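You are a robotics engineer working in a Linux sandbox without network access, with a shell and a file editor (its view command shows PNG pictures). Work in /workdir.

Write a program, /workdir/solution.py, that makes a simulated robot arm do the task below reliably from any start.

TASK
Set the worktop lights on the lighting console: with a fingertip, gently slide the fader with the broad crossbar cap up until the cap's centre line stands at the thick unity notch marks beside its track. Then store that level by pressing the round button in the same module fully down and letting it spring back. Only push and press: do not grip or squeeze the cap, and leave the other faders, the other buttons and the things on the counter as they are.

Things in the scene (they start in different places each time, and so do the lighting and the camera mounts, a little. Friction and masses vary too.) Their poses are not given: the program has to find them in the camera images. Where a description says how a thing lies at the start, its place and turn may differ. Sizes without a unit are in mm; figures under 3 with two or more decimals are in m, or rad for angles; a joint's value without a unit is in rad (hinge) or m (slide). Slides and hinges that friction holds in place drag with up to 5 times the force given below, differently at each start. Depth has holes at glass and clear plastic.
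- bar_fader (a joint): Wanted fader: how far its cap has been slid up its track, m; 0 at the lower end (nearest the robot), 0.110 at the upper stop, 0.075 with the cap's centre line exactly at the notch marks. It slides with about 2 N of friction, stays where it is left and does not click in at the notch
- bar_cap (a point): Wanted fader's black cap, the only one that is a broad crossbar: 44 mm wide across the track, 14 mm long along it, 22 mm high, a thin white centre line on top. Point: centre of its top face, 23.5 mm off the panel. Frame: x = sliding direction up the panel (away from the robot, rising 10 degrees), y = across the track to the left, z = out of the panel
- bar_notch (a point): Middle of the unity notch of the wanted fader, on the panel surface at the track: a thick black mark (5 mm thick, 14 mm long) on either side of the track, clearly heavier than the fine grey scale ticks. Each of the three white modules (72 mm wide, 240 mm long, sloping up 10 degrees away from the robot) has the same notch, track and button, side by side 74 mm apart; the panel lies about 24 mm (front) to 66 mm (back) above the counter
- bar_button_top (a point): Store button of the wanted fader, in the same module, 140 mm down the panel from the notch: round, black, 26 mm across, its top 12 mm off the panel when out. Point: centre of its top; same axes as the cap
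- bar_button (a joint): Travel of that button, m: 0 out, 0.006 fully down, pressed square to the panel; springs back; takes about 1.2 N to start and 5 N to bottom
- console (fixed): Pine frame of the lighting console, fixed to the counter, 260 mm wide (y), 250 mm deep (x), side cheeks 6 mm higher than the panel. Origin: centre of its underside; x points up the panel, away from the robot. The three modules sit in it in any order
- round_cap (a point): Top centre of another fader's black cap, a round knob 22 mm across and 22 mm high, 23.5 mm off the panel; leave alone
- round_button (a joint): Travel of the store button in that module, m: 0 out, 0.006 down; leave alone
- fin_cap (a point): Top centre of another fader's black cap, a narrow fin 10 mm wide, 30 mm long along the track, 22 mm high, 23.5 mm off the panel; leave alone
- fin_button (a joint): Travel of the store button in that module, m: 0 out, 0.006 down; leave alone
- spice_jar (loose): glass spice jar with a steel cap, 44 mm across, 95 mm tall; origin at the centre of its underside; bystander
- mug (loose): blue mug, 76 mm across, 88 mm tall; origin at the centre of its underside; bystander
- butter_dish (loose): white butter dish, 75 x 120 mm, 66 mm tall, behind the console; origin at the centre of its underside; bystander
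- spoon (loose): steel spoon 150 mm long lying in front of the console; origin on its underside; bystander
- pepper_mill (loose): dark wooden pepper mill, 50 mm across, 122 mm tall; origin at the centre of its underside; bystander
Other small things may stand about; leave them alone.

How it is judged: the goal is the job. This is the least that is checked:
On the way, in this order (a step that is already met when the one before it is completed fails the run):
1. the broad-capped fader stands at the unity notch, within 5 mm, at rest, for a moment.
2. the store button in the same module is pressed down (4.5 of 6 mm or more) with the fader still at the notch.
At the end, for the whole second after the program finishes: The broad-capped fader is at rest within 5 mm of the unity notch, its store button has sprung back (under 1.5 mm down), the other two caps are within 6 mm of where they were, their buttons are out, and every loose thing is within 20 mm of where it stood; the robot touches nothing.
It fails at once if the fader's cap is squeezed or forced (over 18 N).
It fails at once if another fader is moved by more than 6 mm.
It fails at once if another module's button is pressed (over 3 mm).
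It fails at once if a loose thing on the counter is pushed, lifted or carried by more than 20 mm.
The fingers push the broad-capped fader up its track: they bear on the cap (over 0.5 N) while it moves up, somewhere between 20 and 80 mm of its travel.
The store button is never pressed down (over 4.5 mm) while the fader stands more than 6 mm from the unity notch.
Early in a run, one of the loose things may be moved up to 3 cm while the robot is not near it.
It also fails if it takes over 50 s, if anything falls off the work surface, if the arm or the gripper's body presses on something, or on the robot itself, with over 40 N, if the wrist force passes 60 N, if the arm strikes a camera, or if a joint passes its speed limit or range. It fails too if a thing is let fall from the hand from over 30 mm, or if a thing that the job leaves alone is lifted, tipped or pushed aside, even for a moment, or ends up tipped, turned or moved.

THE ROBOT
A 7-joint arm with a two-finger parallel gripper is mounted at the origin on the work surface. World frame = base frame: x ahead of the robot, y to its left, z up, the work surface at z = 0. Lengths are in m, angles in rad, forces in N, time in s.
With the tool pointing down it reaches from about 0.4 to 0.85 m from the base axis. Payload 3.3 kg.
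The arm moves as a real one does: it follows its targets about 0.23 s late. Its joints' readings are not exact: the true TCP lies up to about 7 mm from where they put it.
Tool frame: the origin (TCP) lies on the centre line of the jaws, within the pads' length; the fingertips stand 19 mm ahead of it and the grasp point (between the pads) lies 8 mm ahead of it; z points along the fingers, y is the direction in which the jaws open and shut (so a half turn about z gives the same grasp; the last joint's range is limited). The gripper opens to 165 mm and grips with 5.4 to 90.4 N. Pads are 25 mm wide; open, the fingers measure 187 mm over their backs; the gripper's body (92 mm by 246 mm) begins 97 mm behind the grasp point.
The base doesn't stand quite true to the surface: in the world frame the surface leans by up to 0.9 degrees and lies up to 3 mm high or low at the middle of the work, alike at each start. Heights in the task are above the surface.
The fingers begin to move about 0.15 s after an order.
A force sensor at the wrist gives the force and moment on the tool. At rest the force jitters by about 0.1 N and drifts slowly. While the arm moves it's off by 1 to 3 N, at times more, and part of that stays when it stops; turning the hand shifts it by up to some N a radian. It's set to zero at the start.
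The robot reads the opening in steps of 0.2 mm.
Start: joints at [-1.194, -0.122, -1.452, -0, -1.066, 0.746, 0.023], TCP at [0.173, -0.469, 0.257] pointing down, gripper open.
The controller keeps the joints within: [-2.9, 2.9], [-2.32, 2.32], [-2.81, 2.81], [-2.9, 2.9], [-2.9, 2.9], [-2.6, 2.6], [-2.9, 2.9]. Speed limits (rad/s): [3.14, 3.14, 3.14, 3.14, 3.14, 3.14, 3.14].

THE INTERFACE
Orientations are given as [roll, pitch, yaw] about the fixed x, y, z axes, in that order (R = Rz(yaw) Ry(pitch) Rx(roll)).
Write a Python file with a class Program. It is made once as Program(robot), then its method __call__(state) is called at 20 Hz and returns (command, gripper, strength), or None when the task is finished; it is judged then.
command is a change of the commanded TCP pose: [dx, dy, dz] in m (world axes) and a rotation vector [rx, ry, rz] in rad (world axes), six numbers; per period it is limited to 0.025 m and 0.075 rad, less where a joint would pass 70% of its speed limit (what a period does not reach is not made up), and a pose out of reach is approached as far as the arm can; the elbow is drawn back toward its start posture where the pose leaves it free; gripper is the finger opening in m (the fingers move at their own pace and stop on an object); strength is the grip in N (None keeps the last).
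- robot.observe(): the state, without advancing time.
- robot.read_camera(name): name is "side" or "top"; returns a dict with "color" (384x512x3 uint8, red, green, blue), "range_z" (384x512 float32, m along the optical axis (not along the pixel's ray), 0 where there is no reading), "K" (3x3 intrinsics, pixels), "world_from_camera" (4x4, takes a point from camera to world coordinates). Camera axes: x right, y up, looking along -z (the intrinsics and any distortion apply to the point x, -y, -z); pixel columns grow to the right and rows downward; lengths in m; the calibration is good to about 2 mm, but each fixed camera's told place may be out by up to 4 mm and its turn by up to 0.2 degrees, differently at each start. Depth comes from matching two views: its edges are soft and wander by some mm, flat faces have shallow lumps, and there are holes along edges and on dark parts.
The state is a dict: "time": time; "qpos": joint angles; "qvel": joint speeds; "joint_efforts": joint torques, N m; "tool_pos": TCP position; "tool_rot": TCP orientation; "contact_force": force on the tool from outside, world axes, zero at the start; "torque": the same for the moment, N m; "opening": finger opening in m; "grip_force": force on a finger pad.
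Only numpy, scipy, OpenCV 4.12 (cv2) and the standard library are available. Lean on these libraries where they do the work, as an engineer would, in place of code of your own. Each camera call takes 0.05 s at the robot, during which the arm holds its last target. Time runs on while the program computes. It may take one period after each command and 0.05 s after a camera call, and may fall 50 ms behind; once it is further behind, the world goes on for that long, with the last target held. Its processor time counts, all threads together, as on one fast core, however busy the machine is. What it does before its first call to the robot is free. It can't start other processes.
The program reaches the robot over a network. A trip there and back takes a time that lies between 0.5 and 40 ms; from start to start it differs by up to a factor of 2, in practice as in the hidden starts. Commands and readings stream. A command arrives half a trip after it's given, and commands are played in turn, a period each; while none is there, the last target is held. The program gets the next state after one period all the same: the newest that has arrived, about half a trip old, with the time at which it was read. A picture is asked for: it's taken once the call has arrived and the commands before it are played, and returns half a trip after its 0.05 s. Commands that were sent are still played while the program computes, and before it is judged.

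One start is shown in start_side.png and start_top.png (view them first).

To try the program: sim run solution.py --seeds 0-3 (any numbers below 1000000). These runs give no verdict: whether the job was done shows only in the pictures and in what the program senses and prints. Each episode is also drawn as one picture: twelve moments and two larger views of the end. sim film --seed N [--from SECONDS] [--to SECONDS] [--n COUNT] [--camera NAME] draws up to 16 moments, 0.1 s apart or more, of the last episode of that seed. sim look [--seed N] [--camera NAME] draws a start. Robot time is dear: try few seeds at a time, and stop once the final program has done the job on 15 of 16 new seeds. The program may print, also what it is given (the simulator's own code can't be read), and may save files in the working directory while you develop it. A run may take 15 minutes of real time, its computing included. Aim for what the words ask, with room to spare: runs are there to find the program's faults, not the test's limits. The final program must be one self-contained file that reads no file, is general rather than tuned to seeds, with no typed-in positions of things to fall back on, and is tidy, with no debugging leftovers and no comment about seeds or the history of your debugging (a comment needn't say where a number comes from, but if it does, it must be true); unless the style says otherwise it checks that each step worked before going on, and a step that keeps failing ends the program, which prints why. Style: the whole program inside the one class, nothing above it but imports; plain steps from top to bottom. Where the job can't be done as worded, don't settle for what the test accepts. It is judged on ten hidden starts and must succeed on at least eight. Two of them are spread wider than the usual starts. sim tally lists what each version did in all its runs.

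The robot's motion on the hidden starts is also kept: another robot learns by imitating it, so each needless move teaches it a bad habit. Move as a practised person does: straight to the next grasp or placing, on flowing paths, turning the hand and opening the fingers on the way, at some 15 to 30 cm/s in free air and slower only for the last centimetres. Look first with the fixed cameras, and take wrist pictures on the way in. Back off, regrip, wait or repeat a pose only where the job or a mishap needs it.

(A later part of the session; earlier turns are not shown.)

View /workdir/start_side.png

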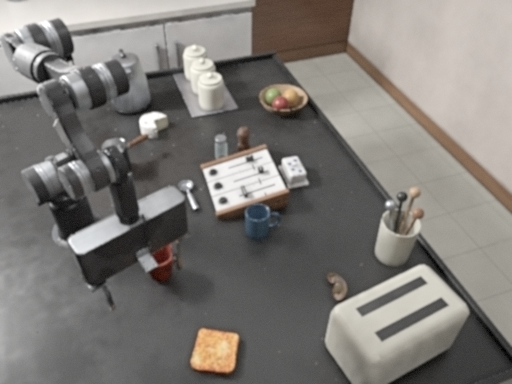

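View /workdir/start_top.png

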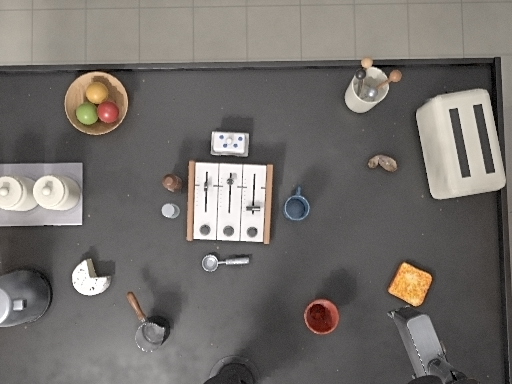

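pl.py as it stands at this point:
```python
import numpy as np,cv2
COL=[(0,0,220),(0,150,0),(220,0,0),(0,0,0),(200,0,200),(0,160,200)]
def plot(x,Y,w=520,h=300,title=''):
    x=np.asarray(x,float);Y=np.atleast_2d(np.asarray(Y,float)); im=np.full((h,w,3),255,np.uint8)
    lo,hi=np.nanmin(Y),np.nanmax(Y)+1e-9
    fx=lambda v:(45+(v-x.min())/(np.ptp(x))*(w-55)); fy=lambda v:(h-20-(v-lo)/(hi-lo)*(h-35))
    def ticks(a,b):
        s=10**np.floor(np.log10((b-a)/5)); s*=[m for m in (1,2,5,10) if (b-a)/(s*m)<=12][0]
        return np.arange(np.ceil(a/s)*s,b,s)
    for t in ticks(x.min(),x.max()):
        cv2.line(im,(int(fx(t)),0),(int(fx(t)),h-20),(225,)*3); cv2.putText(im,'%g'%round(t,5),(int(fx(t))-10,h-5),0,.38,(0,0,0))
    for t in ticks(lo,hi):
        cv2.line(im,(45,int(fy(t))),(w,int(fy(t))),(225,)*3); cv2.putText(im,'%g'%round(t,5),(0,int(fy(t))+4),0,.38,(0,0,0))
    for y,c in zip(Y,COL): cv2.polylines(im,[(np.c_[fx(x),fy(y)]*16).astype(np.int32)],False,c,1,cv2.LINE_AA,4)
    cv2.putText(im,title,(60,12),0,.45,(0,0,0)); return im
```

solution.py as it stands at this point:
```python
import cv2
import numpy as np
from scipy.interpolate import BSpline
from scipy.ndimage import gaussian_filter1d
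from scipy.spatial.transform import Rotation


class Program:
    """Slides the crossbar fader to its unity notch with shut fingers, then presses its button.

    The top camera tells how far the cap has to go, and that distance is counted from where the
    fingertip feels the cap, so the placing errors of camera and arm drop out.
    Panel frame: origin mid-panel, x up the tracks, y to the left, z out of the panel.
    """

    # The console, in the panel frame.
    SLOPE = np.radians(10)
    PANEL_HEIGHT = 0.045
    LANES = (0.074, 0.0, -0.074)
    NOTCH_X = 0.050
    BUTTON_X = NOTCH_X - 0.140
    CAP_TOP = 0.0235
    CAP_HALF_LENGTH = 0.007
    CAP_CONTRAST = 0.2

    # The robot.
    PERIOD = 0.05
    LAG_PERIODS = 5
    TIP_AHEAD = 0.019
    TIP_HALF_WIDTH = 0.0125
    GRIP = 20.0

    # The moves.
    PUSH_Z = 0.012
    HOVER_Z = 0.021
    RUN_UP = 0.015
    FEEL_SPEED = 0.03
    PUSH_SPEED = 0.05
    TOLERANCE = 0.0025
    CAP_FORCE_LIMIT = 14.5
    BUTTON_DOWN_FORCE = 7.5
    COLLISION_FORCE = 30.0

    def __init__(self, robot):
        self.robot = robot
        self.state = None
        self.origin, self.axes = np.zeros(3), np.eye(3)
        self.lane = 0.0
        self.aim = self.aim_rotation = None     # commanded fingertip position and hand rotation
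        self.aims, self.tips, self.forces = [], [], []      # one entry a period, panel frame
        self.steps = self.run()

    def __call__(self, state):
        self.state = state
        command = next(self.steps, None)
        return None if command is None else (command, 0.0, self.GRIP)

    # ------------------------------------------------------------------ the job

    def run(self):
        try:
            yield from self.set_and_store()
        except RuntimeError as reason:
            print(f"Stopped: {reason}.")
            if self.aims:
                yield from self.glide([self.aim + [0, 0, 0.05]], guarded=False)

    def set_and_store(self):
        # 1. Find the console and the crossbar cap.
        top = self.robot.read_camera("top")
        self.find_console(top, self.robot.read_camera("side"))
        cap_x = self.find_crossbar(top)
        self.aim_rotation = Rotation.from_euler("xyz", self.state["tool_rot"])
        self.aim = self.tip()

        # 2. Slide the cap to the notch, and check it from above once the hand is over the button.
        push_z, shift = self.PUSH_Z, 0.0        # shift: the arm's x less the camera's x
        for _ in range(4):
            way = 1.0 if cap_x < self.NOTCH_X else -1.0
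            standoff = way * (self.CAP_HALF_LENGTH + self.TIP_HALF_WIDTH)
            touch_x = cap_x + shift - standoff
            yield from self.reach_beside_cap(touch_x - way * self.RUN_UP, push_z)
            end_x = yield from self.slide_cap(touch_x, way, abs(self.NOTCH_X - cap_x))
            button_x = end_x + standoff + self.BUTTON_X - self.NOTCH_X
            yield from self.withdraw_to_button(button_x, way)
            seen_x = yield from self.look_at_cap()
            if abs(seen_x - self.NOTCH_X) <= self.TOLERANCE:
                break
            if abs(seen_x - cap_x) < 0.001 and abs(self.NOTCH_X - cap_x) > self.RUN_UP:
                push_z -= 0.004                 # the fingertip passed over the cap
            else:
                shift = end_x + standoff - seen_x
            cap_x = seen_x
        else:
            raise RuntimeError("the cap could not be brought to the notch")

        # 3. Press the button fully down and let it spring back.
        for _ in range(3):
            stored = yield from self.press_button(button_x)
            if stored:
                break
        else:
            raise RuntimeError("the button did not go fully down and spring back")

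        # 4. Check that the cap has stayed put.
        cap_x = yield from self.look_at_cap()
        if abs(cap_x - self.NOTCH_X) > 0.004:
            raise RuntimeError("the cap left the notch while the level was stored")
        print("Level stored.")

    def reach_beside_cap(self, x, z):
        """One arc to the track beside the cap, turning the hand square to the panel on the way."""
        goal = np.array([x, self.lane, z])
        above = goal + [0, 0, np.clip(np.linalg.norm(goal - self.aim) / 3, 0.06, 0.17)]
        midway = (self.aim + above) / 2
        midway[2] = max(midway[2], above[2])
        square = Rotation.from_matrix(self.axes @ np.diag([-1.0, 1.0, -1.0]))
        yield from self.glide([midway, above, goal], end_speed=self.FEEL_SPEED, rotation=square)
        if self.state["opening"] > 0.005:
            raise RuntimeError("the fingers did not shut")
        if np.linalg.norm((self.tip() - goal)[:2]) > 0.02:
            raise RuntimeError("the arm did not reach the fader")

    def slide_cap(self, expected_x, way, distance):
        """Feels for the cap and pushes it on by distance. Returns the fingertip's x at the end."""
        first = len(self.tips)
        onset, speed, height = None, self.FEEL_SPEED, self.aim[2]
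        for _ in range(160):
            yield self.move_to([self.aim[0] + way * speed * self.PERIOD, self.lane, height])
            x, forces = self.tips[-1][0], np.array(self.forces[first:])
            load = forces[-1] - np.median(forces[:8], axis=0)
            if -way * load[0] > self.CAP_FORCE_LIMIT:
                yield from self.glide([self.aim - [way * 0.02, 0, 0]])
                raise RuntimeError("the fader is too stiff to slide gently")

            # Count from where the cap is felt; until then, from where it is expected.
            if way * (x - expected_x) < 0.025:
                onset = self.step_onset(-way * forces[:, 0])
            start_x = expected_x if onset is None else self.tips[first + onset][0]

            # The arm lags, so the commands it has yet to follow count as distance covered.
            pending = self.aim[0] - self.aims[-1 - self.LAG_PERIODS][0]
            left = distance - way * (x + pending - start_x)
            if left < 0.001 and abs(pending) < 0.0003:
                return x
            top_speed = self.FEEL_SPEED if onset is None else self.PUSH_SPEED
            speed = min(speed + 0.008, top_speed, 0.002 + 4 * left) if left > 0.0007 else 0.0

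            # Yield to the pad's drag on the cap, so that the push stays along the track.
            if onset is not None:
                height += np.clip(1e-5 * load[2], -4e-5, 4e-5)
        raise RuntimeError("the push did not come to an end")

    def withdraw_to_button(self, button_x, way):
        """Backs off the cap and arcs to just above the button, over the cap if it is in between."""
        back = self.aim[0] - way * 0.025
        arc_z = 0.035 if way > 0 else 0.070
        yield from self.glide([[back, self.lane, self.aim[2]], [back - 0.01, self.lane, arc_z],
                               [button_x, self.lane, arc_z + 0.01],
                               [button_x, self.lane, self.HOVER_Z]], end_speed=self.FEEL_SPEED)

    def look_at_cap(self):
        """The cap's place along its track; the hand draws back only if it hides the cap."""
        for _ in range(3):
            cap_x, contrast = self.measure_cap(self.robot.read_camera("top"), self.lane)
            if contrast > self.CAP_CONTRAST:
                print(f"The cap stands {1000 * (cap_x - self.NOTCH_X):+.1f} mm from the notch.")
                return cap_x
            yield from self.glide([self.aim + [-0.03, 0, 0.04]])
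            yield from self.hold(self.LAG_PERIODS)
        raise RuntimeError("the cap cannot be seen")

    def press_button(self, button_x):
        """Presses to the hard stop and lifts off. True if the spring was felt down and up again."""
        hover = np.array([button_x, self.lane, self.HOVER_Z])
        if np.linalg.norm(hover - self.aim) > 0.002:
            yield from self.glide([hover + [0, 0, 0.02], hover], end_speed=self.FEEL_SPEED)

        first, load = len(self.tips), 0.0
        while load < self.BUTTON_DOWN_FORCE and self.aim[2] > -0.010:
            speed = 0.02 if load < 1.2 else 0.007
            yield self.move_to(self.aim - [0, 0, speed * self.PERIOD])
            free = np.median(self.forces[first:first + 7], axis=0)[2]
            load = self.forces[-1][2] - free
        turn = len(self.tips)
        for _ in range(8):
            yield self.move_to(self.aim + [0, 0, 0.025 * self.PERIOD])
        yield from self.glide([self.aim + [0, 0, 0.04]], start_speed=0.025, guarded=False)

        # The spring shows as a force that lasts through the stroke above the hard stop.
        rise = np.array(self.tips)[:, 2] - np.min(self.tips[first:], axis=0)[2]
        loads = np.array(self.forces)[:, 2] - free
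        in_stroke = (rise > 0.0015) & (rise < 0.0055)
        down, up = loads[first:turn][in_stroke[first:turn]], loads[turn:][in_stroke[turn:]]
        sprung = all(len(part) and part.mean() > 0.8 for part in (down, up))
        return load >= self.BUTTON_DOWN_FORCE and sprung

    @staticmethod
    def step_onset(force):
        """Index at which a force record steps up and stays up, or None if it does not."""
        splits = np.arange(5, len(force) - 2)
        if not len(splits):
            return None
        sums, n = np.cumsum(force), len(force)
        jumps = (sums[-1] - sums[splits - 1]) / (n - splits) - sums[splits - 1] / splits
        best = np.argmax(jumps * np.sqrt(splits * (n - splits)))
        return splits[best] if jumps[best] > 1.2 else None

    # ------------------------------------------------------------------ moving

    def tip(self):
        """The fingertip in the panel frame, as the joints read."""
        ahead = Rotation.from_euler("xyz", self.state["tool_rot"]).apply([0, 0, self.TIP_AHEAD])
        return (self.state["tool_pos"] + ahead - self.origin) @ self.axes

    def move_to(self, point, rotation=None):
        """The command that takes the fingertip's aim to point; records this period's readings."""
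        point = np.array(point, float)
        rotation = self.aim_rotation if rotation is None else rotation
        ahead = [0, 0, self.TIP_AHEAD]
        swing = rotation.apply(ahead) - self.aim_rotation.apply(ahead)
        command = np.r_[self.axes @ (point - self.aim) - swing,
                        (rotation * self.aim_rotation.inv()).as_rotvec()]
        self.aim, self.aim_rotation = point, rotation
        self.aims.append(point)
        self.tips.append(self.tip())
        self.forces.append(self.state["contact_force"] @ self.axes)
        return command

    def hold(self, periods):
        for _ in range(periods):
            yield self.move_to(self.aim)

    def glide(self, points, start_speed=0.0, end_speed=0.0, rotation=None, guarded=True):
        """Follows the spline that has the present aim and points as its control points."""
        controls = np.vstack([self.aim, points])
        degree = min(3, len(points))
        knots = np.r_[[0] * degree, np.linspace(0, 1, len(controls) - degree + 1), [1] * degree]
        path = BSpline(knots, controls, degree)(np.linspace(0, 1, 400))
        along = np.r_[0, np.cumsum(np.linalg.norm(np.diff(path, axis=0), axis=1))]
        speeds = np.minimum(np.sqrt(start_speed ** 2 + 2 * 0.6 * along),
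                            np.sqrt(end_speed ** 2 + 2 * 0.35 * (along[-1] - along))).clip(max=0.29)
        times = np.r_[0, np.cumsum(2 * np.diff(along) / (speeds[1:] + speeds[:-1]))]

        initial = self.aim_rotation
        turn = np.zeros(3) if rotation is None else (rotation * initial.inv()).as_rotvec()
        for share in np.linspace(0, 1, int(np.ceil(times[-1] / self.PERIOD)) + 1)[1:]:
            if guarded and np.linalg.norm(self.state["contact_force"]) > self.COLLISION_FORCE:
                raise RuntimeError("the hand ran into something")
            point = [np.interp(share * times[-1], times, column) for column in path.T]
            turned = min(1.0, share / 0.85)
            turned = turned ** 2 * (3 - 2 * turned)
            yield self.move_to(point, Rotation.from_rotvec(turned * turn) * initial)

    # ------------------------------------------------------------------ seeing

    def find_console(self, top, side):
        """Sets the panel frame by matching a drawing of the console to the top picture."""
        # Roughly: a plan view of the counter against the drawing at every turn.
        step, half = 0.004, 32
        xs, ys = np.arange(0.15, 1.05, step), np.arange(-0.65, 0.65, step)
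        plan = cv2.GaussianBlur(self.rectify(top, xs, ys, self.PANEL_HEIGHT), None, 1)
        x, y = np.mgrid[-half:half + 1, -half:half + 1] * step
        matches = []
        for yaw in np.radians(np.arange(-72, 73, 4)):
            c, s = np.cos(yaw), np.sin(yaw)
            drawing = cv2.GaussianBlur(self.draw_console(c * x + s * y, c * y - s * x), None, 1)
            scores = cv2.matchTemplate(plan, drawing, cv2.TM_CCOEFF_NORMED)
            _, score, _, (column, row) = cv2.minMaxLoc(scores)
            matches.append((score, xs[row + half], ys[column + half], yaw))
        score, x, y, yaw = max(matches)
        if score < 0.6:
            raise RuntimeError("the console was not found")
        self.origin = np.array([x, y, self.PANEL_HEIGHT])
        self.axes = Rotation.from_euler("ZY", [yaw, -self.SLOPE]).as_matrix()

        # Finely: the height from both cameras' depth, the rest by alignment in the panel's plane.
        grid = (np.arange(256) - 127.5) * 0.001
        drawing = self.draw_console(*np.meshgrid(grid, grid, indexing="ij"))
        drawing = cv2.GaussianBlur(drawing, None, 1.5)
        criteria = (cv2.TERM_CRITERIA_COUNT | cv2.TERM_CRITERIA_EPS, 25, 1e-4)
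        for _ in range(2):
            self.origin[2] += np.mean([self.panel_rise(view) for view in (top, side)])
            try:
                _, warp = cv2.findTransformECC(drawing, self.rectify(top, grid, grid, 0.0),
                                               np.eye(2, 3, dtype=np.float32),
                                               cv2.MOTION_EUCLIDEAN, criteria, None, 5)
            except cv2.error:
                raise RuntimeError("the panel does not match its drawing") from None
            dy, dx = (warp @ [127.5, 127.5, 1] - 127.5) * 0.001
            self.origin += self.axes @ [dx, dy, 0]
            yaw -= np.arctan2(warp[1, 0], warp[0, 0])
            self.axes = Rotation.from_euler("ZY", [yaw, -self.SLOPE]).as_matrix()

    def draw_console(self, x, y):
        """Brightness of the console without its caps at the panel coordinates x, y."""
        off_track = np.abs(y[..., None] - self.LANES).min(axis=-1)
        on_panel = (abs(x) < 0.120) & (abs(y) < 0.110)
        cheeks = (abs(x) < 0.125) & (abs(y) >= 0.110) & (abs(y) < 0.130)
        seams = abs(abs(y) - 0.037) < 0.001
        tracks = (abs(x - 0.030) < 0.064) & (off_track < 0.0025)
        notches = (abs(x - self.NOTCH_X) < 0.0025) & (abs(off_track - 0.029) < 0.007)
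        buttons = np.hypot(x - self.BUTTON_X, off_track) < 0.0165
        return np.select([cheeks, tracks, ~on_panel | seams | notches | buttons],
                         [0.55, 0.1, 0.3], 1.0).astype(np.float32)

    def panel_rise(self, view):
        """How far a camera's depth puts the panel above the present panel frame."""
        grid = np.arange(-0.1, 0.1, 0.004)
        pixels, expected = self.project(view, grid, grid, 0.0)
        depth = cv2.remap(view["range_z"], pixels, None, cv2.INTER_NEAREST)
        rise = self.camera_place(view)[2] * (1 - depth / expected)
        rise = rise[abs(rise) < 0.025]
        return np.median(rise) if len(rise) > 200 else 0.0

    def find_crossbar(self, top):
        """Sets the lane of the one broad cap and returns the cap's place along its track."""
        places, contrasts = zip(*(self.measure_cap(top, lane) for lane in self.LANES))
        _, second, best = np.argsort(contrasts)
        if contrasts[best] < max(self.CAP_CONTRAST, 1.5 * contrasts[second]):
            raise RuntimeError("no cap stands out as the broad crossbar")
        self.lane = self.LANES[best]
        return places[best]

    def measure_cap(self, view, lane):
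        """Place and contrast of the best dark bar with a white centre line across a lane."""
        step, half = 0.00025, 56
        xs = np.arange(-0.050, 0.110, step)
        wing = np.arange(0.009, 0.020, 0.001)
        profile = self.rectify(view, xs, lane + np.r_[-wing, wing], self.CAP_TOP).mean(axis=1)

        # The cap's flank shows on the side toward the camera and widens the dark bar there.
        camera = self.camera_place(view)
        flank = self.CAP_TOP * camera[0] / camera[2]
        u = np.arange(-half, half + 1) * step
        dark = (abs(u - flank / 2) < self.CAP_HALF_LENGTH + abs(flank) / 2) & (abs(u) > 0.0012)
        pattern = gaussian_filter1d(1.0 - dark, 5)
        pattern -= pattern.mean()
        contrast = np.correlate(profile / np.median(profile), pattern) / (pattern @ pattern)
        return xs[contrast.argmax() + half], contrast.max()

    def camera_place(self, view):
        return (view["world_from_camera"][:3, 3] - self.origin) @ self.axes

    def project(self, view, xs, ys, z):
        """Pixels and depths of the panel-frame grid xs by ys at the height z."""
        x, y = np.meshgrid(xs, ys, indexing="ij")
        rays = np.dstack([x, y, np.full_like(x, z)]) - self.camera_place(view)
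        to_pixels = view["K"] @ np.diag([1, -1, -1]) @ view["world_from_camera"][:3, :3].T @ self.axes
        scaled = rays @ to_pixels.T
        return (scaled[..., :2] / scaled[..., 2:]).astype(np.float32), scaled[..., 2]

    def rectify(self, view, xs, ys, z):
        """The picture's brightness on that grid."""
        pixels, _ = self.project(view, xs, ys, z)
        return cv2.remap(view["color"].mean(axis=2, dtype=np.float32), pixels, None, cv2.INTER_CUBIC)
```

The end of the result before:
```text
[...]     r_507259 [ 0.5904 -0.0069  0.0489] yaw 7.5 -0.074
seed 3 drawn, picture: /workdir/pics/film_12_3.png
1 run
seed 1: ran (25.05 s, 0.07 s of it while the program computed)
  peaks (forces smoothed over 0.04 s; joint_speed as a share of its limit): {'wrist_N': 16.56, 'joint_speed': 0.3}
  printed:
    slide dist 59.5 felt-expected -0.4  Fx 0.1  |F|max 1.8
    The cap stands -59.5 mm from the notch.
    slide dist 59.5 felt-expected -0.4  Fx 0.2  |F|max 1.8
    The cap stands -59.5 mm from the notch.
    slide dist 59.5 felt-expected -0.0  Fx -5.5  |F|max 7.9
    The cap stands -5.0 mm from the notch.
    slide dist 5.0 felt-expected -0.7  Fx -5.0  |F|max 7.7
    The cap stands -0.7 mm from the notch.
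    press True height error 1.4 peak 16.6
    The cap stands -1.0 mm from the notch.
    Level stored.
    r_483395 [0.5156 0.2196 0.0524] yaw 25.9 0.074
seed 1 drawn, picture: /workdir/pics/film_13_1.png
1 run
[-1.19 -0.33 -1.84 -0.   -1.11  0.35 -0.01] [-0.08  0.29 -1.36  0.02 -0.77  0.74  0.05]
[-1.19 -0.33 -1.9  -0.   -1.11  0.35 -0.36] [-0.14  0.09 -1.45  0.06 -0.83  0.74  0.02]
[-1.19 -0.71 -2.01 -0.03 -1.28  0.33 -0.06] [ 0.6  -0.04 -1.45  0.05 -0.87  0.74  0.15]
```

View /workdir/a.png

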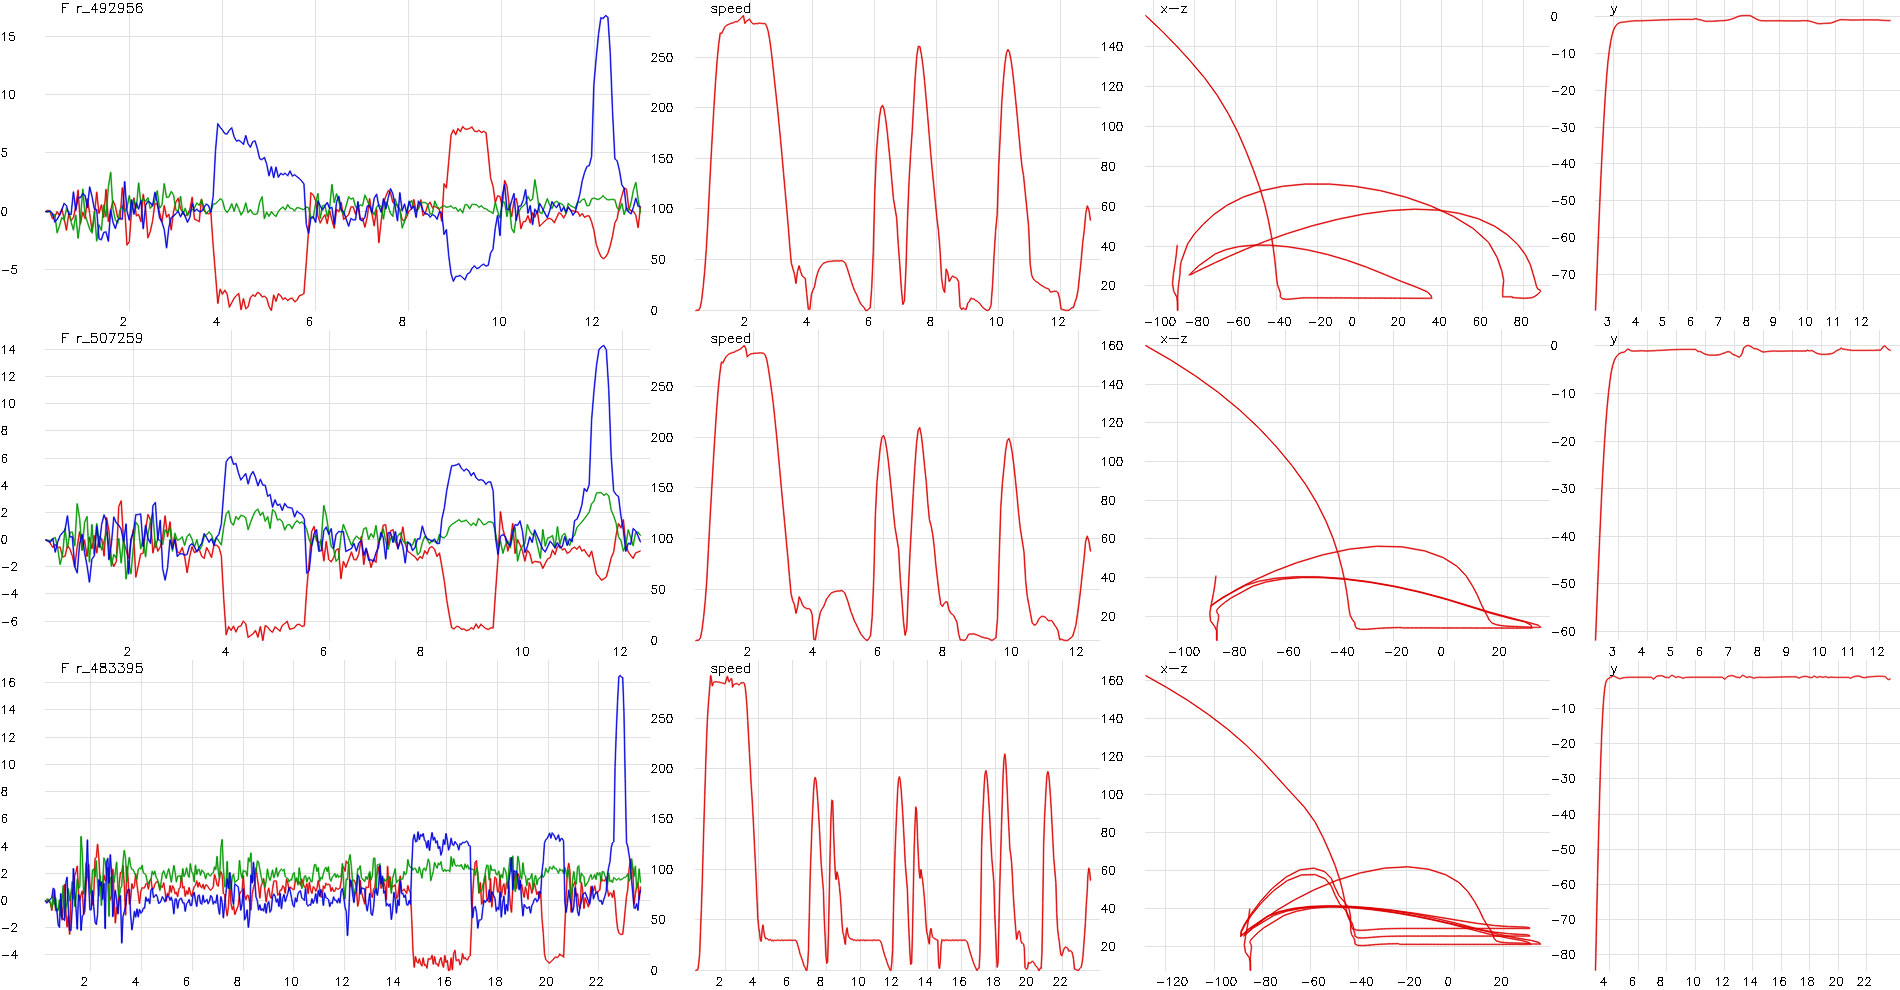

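```bash
cd /workdir; python3 - <<'E'
s=open('solution.py').read()
a=s.index("        back = self.aim[0] - way * 0.025"); b=s.index("    def look_at_cap")
s=s[:a]+'''        x, _, z = self.aim
        arc_z = 0.035 if way > 0 else 0.070
        yield from self.glide([[x - way * 0.025, self.lane, z], [x - way * 0.035, self.lane, arc_z],
                               [button_x, self.lane, arc_z + 0.01],
                               [button_x, self.lane, self.HOVER_Z]], end_speed=self.FEEL_SPEED)

'''+s[b:]
open('solution.py','w').write(s)
E
rm data/r_*; sh mkdev.sh dev.py; sim run dev.py --seeds 10-14
cat > v7.py <<'E'
import pickle,glob,numpy as np,cv2
from solution import Program
rows=[]
for f in sorted(glob.glob('data/r_*.pkl')):
    d=pickle.load(open(f,'rb')); p=Program(None); p.origin,p.axes=d['origin'],d['axes']
    col=[]
    for k in (0,-1):
        v=d['pics'][k][1]; g=-np.arange(-.24,.24,.0012); px,_=p.project(v,g,g,0.0)
        col.append(cv2.remap(v['color'][...,::-1].copy(),px,None,cv2.INTER_CUBIC))
        print(f,[round(float(p.measure_cap(v,l)[1]),2) for l in p.LANES])
    rows.append(np.vstack(col))
cv2.imwrite('a.png',np.hstack(rows))
E
python3 v7.py
```

View /workdir/a.png

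```text
seed 10: ran (9.93 s, 0.07 s of it while the program computed)
  peaks (forces smoothed over 0.04 s; joint_speed as a share of its limit): {'wrist_N': 18.72, 'joint_speed': 0.23}
  printed:
    slide dist 61.0 felt-expected 3.2  Fx -6.6  |F|max 9.9
    The cap stands +0.0 mm from the notch.
    press True height error 3.0 peak 18.4
    The cap stands +0.0 mm from the notch.
    Level stored.
    r_520052 [ 0.5331 -0.0952  0.0482] yaw -18.1 0.0
seed 11: ran (10.35 s, 0.06 s of it while the program computed)
  peaks (forces smoothed over 0.04 s; joint_speed as a share of its limit): {'wrist_N': 15.65, 'joint_speed': 0.24}
  printed:
    slide dist 47.7 felt-expected 8.8  Fx -7.2  |F|max 10.4
    The cap stands +0.8 mm from the notch.
    press True height error -0.3 peak 15.6
    The cap stands +0.5 mm from the notch.
    Level stored.
    r_491389 [0.5329 0.0941 0.0512] yaw 1.9 -0.074
seed 12: ran (10.42 s, 0.06 s of it while the program computed)
  peaks (forces smoothed over 0.04 s; joint_speed as a share of its limit): {'wrist_N': 16.52, 'joint_speed': 0.32}
  printed:
    slide dist 46.5 felt-expected 1.4  Fx -7.2  |F|max 10.8
    The cap stands +0.5 mm from the notch.
    press True height error 5.0 peak 16.6
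    The cap stands +0.5 mm from the notch.
    Level stored.
    r_502693 [0.4737 0.1991 0.0497] yaw 16.2 0.074
seed 13: ran (10.72 s, 0.06 s of it while the program computed)
  peaks (forces smoothed over 0.04 s; joint_speed as a share of its limit): {'wrist_N': 16.38, 'joint_speed': 0.25}
  printed:
    slide dist 68.7 felt-expected -5.9  Fx -9.1  |F|max 12.7
    The cap stands -0.5 mm from the notch.
    press True height error 0.5 peak 15.8
    The cap stands -0.5 mm from the notch.
    Level stored.
    r_518370 [0.6134 0.0208 0.0531] yaw -12.3 0.074
seed 14: ran (17.64 s, 0.08 s of it while the program computed)
  peaks (forces smoothed over 0.04 s; joint_speed as a share of its limit): {'wrist_N': 15.98, 'joint_speed': 0.2}
  printed:
    slide dist 49.2 felt-expected 7.6  Fx -5.0  |F|max 7.4
    The cap stands +3.0 mm from the notch.
    slide dist 3.0 felt-expected -0.1  Fx 1.8  |F|max 5.4
    The cap stands -2.7 mm from the notch.
    slide dist 2.7 felt-expected -2.6  Fx -3.9  |F|max 6.2
    The cap stands -0.7 mm from the notch.
    press True height error 3.3 peak 15.4
    The cap stands -0.7 mm from the notch.
    Level stored.
    r_514650 [0.639  0.0015 0.047 ] yaw 26.1 0.0
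seed 10 drawn, picture: /workdir/pics/film_18_10.png
seed 11 drawn, picture: /workdir/pics/film_18_11.png
seed 12 drawn, picture: /workdir/pics/film_18_12.png
seed 13 drawn, picture: /workdir/pics/film_18_13.png
seed 14 drawn, picture: /workdir/pics/film_18_14.png
5 run
data/r_491389.pkl [0.14, 0.04, 0.45]
data/r_491389.pkl [0.14, 0.04, 0.43]
data/r_502693.pkl [0.47, 0.12, 0.19]
data/r_502693.pkl [0.45, 0.14, 0.07]
data/r_514650.pkl [0.08, 0.43, 0.08]
data/r_514650.pkl [0.1, 0.48, 0.07]
data/r_518370.pkl [0.38, 0.06, 0.02]
data/r_518370.pkl [0.29, 0.09, 0.08]
data/r_520052.pkl [0.03, 0.37, 0.06]
data/r_520052.pkl [0.05, 0.38, 0.08]
```

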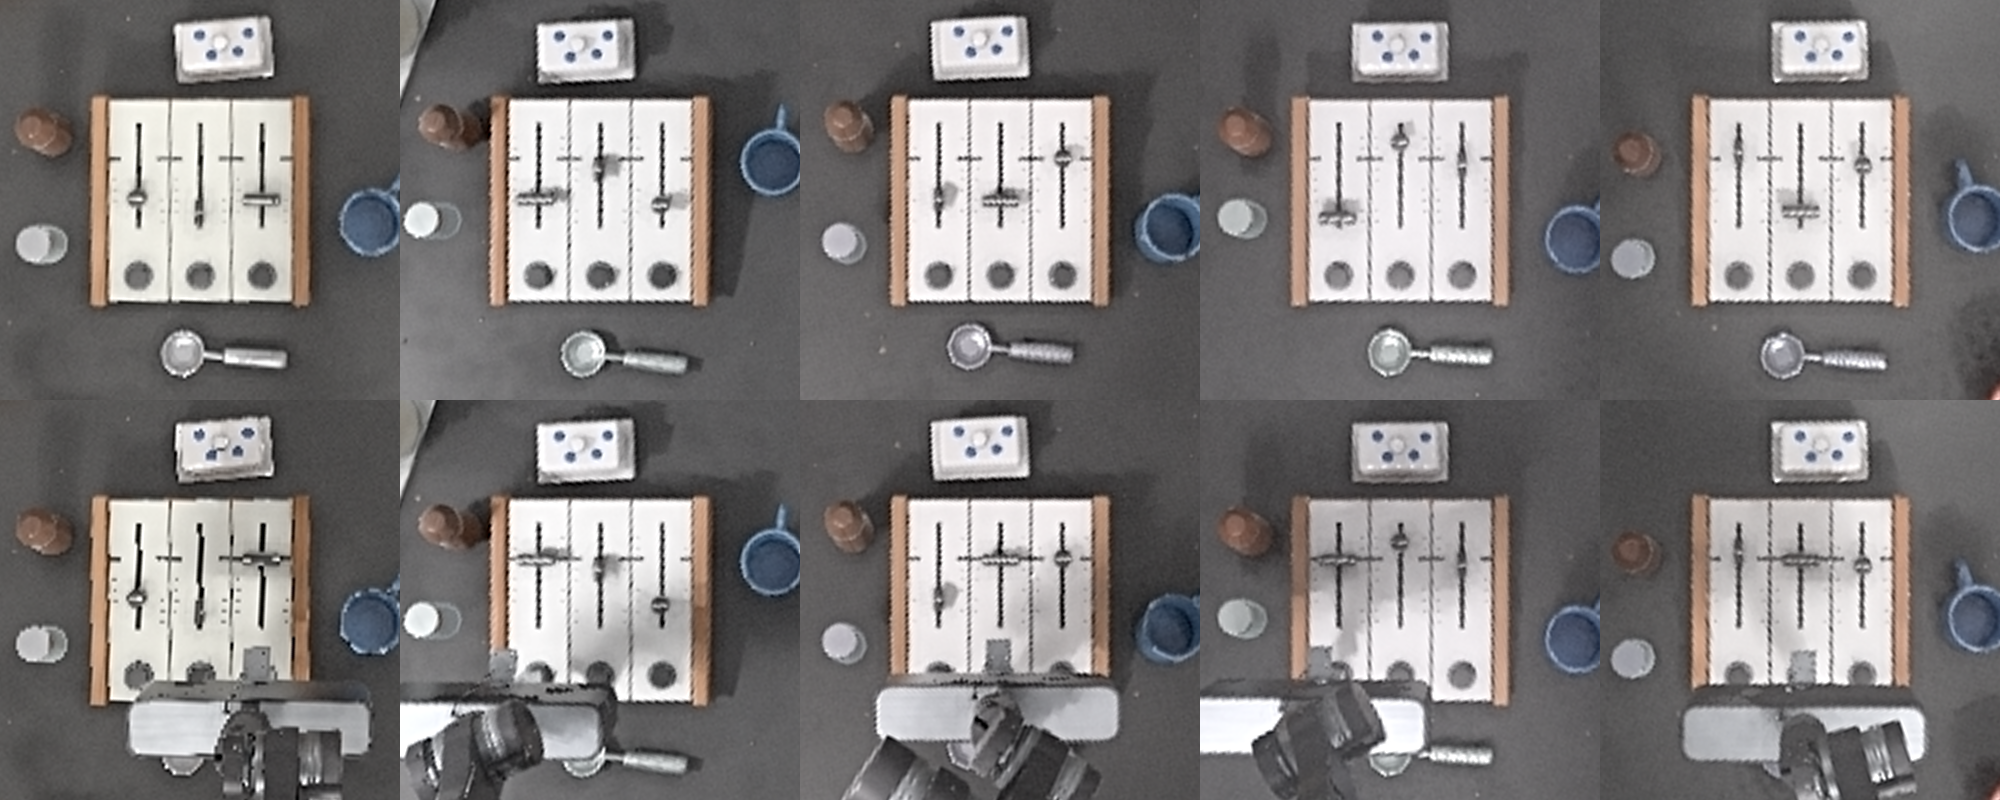

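```bash
cd /workdir; cat > v8.py <<'E'
import pickle,numpy as np,cv2
from solution import Program
from pl import plot
d=pickle.load(open('data/r_514650.pkl','rb')); T=np.array(d['tips'])*1e3; C=np.array(d['aims'])*1e3; F=np.array(d['forces'])
for m in d['marks']:
    if m[0]!='slide': continue
    print(m, Program.step_onset(-F[m[1]:m[1]+34,0]))
    for i in list(range(m[1],min(m[2],m[1]+32)))+list(range(m[2]-4,m[2]+10)): print(i-m[1],C[i].round(1),T[i].round(1),F[i].round(1))
p=Program(None); p.origin,p.axes=d['origin'],d['axes']; col=[]
for n,v in d['pics']:
    if n!='top': continue
    xs=-np.arange(-.08,.03,.00025); ys=-np.arange(-.045,.045,.00025)
    im=cv2.cvtColor(np.clip(p.rectify(v,xs,ys,.0235),0,255).astype(np.uint8),cv2.COLOR_GRAY2BGR)
    x,_=p.measure_cap(v,0.); r=int((.08-x)/.00025); im[r,:40]=(0,0,255); col.append(im)
cv2.imwrite('a.png',np.hstack(col))
E
python3 v8.py
```

View /workdir/a.png

```text
('slide', 60, 107, np.float64(-0.018749999999999958), np.float64(0.03813449411374732), np.float64(0.04924999999999996)) 19
0 [-32.2   0.   12. ] [-35.7  -0.7  33.5] [ 0.7  0.3 -0.7]
1 [-30.7   0.   12. ] [-35.1  -0.7  28.4] [ 1.1  0.2 -1.3]
2 [-29.2   0.   12. ] [-34.7  -0.8  24.2] [ 1.3 -0.5  0.6]
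3 [-27.7   0.   12. ] [-34.2  -0.8  21. ] [ 0.3 -0.  -0.6]
4 [-26.2   0.   12. ] [-33.5  -0.9  18.8] [ 0.8  0.7 -0.4]
5 [-24.7   0.   12. ] [-32.6  -0.9  17. ] [ 0.9 -0.4 -0.1]
6 [-23.2   0.   12. ] [-32.3  -0.5  15.3] [ 0.7 -0.3 -0.7]
7 [-21.7   0.   12. ] [-31.6  -0.1  14.1] [ 0.1  0.3 -0.8]
8 [-20.2   0.   12. ] [-30.   -0.2  13.6] [ 0.1  0.7 -0.4]
9 [-18.7   0.   12. ] [-27.9  -0.6  13.6] [-0.3  1.1 -0.7]
10 [-17.2   0.   12. ] [-26.   -0.8  13.9] [ 0.4  0.3 -0.4]
11 [-15.7   0.   12. ] [-24.2  -0.9  14.1] [ 0.6 -0.3 -0.1]
12 [-14.2   0.   12. ] [-22.6  -0.9  14.2] [ 1.1 -0.1 -0.6]
13 [-12.7   0.   12. ] [-21.   -1.   14.3] [ 0.9 -0.1 -0.6]
14 [-11.2   0.   12. ] [-19.4  -1.   14.4] [ 0.4  0.4 -0.2]
15 [-9.7  0.  12. ] [-17.8  -1.   14.4] [ 0.7 -0.3  0.2]
16 [-8.2  0.  12. ] [-16.3  -1.   14.5] [ 0.8 -0.3  0.1]
17 [-6.7  0.  12. ] [-14.8  -0.9  14.5] [ 0.5 -0.1 -0.4]
18 [-5.2  0.  12. ] [-13.3  -0.9  14.5] [-0.   0.5 -0.3]
19 [-3.7  0.  12. ] [-13.1  -0.9  14.5] [-3.3  0.8  2.6]
20 [-1.8  0.  12. ] [-13.   -1.   14.5] [-4.3  2.3  3.2]
21 [ 0.5  0.  12.1] [-12.5  -1.1  14.3] [-4.7  3.3  3. ]
22 [ 3.   0.  12.1] [-11.5  -1.2  14.2] [-4.6  1.6  3. ]
23 [ 5.5  0.  12.1] [-9.9 -1.2 14.2] [-3.5  2.4  2.6]
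24 [ 8.   0.  12.2] [-8.1 -1.2 14.2] [-4.3  2.6  1.8]
25 [10.5  0.  12.2] [-6.3 -1.2 14.2] [-3.9  2.3  2.3]
26 [13.   0.  12.2] [-4.2 -1.1 14.2] [-4.2  1.8  3.3]
27 [15.5  0.  12.3] [-2.  -1.1 14.2] [-3.9  1.8  2.8]
28 [18.   0.  12.3] [ 0.3 -1.1 14.2] [-4.6  1.7  2.9]
29 [20.5  0.  12.3] [ 2.7 -1.1 14.2] [-4.3  2.   1.8]
30 [23.   0.  12.4] [ 5.1 -1.1 14.2] [-4.1  1.9  2.2]
31 [25.5  0.  12.4] [ 7.5 -1.1 14.2] [-3.8  1.9  2.2]
43 [40.4  0.  12.6] [35.2 -1.  14.2] [-3.7  0.7 -1.2]
44 [40.4  0.  12.6] [36.5 -1.  14.2] [-4.2  1.1 -1.6]
45 [40.4  0.  12.6] [37.5 -1.  14.2] [-4.2  1.  -2.4]
46 [40.4  0.  12.6] [38.1 -1.  14.2] [-4.   1.5 -2.6]
47 [39.6  0.  12.6] [38.6 -1.  14.2] [-3.8  0.3 -3.3]
48 [37.5  0.  12.7] [39.  -1.  14.2] [-3.8  0.2 -4.2]
49 [33.9  0.  12.9] [39.2 -1.  14.2] [-4.1  0.7 -4.4]
50 [28.8  0.  13.6] [39.3 -1.  14.3] [-3.8  0.6 -3.9]
51 [22.5  0.  15.1] [39.3 -1.  14.3] [-3.7  0.7 -3.7]
52 [15.2  0.  18.1] [39.3 -1.1 14.6] [-3.   0.3 -3.7]
53 [ 6.8  0.  22.5] [39.3 -1.3 15.5] [-1.3  0.4 -2.3]
54 [-2.8  0.  27.4] [39.  -1.4 16.9] [ 1.6  0.  -1.2]
55 [-13.8   0.   31.8] [36.5 -0.3 18.7] [ 2.6  3.7 -0.2]
56 [-24.5   0.   34.9] [30.  -0.3 20.6] [0.1 0.3 0.3]
('slide', 154, 179, np.float64(0.07713449411374733), np.float64(0.07406000167823122), np.float64(0.003000000000000086)) 31
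0 [90.6  0.  12. ] [86.3 -0.  31.3] [ 2.6 -0.3  0.1]
1 [89.1  0.  12. ] [87.8  0.  26.8] [2.  1.3 0.1]
2 [87.6  0.  12. ] [89.  -0.1 23. ] [ 1.   0.5 -0.4]
3 [86.1  0.  12. ] [89.7 -0.2 20.2] [ 1.4  0.6 -1.9]
4 [84.6  0.  12. ] [90.4 -0.6 18.9] [ 1.   0.9 -1.4]
5 [83.1  0.  12. ] [91.3 -1.2 18.5] [ 0.6 -0.1  0.3]
6 [81.6  0.  12. ] [91.3 -1.3 17.6] [ 1.5 -0.3  1.1]
7 [80.1  0.  12. ] [90.  -0.9 16. ] [ 0.5  0.3 -0.1]
8 [78.6  0.  12. ] [88.4 -0.7 14.9] [-0.1  0.2 -0.4]
9 [77.2  0.  12. ] [87.1 -0.8 14.3] [ 0.3 -0.  -0.1]
10 [76.  0. 12.] [85.5 -0.9 14.1] [ 0.8  0.  -0.1]
11 [75.  0. 12.] [83.8 -1.  14.1] [ 0.2 -0.5 -0.1]
12 [74.3  0.  12. ] [82.1 -1.1 14.1] [ 0.1 -0.4 -0.7]
13 [73.8  0.  12. ] [80.5 -1.2 14.2] [-0.4 -0.1 -0.5]
14 [73.4  0.  12. ] [79.  -1.2 14.3] [ 0.7 -0.3 -0.3]
15 [73.1  0.  12. ] [78.5 -1.3 14.5] [ 2.4 -0.  -1.5]
16 [72.7  0.  12. ] [78.5 -1.3 14.5] [ 2.7  0.6 -1.5]
17 [72.2  0.  12. ] [78.5 -1.3 14.6] [ 3.1  1.2 -1.6]
18 [71.9  0.  12. ] [78.4 -1.3 14.6] [ 5.1  0.8 -3.3]
19 [71.6  0.  12. ] [77.8 -1.3 14.6] [ 4.7  0.6 -3.6]
20 [71.6  0.  11.9] [76.9 -1.3 14.6] [ 5.2 -0.1 -3.6]
21 [71.6  0.  11.9] [76.  -1.3 14.6] [ 4.6  0.2 -3.6]
22 [71.6  0.  11.8] [75.2 -1.3 14.6] [ 4.3  0.2 -3.9]
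23 [71.6  0.  11.8] [74.6 -1.3 14.6] [ 4.6 -0.3 -3.7]
24 [71.6  0.  11.8] [74.1 -1.3 14.6] [ 4.5 -0.3 -3.1]
21 [71.6  0.  11.9] [76.  -1.3 14.6] [ 4.6  0.2 -3.6]
22 [71.6  0.  11.8] [75.2 -1.3 14.6] [ 4.3  0.2 -3.9]
23 [71.6  0.  11.8] [74.6 -1.3 14.6] [ 4.6 -0.3 -3.7]
24 [71.6  0.  11.8] [74.1 -1.3 14.6] [ 4.5 -0.3 -3.1]
25 [72.3  0.  11.8] [73.7 -1.3 14.6] [ 4.3 -0.6 -3.2]
26 [74.5  0.  11.9] [73.5 -1.3 14.6] [ 4.5 -0.3 -2.8]
27 [78.   0.  12.5] [73.3 -1.3 14.6] [ 4.3 -0.6 -2.9]
28 [82.7  0.  14.2] [73.2 -1.2 14.6] [ 4.4 -0.6 -3.3]
29 [87.6  0.  18.2] [72.8 -1.2 14.5] [ 4.6 -1.1 -3.4]
30 [90.4  0.  25.4] [72.6 -1.2 14.6] [ 3.7 -0.5 -3.1]
31 [88.4  0.  34.4] [72.6 -1.  15. ] [ 2.  -0.8 -2.2]
32 [81.9  0.  42.9] [73.2 -0.4 16.2] [-2.2  1.  -0.5]
33 [72.2  0.  50.2] [76.4 -0.5 18.5] [ 0.6  0.5 -1.5]
34 [60.1  0.  56.3] [80.  -0.6 22.7] [ 2.9  0.5 -1.3]
('slide', 230, 254, np.float64(0.035060001678231215), np.float64(0.03524551520879606), np.float64(0.002749999999999919)) 15
0 [21.6  0.  12. ] [15.6  0.5 30.6] [ 1.   0.3 -1. ]
1 [23.1  0.  12. ] [16.9  0.3 26.3] [ 0.8  0.7 -1.2]
2 [24.6  0.  12. ] [18.1 -0.  22.9] [ 0.6  0.5 -0.3]
3 [26.1  0.  12. ] [19.1 -0.3 20.2] [ 0.4 -0.1  0.5]
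4 [27.6  0.  12. ] [19.8 -0.4 18.1] [ 0.2  0.3 -0.3]
5 [29.1  0.  12. ] [20.8 -0.5 16.7] [-0.4  0.2 -0.3]
6 [30.6  0.  12. ] [22.3 -0.6 15.9] [-0.1  0.2 -0.1]
7 [32.1  0.  12. ] [24.  -0.9 15.5] [ 0.5 -0.1 -0.4]
8 [33.4  0.  12. ] [25.9 -1.2 15.3] [ 0.3  1.2 -0.1]
9 [34.4  0.  12. ] [27.7 -1.4 15.1] [ 1.3 -0.   0.1]
10 [35.2  0.  12. ] [29.2 -1.4 15. ] [0.4 0.5 0. ]
11 [35.8  0.  12. ] [30.5 -1.3 15. ] [-0.1  0.5 -0.4]
12 [36.3  0.  12. ] [31.8 -1.2 14.9] [ 0.5  0.  -0.2]
13 [36.8  0.  12. ] [33.  -1.2 14.8] [ 0.4 -0.5 -0.4]
14 [37.2  0.  12. ] [33.4 -1.1 14.7] [-0.9 -0.2  0.9]
15 [37.6  0.  12. ] [33.4 -1.1 14.7] [-2.4  0.9  2.7]
16 [37.6  0.  12. ] [33.4 -1.2 14.6] [-3.5  1.2  3.3]
17 [37.9  0.  12.1] [33.5 -1.2 14.5] [-4.   2.   3.6]
18 [38.2  0.  12.1] [33.8 -1.3 14.5] [-3.6  1.8  3.2]
19 [38.5  0.  12.1] [34.3 -1.3 14.4] [-3.6  2.   3.2]
20 [38.5  0.  12.2] [34.6 -1.2 14.4] [-3.6  1.8  3.5]
21 [38.5  0.  12.2] [34.8 -1.2 14.4] [-3.8  2.   3.4]
22 [38.5  0.  12.3] [35.1 -1.2 14.4] [-4.1  2.   3.5]
23 [38.5  0.  12.3] [35.2 -1.3 14.4] [-3.9  2.   3.2]
20 [38.5  0.  12.2] [34.6 -1.2 14.4] [-3.6  1.8  3.5]
21 [38.5  0.  12.2] [34.8 -1.2 14.4] [-3.8  2.   3.4]
22 [38.5  0.  12.3] [35.1 -1.2 14.4] [-4.1  2.   3.5]
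23 [38.5  0.  12.3] [35.2 -1.3 14.4] [-3.9  2.   3.2]
24 [37.7  0.  12.3] [35.4 -1.2 14.4] [-4.2  1.8  2.9]
25 [35.6  0.  12.3] [35.5 -1.3 14.5] [-4.   2.   2.9]
26 [31.9  0.  12.6] [35.6 -1.2 14.5] [-3.8  2.   2.7]
27 [26.9  0.  13.3] [35.6 -1.2 14.5] [-3.9  1.8  2.7]
28 [20.5  0.  14.9] [35.6 -1.3 14.5] [-3.8  2.   2.4]
29 [13.1  0.  17.9] [35.6 -1.3 14.5] [-2.8  1.1  0.5]
30 [ 4.7  0.  22.4] [35.6 -1.3 14.6] [-0.4 -0.2 -1.6]
31 [-5.   0.  27.4] [35.  -0.8 15.3] [ 0.4 -0.9 -0.9]
32 [-16.1   0.   31.8] [32.  -0.6 16.8] [ 1.6 -1.7  0.5]
33 [-26.9   0.   34.8] [25.8 -0.8 18.8] [ 0.8 -0.8  0.1]
```

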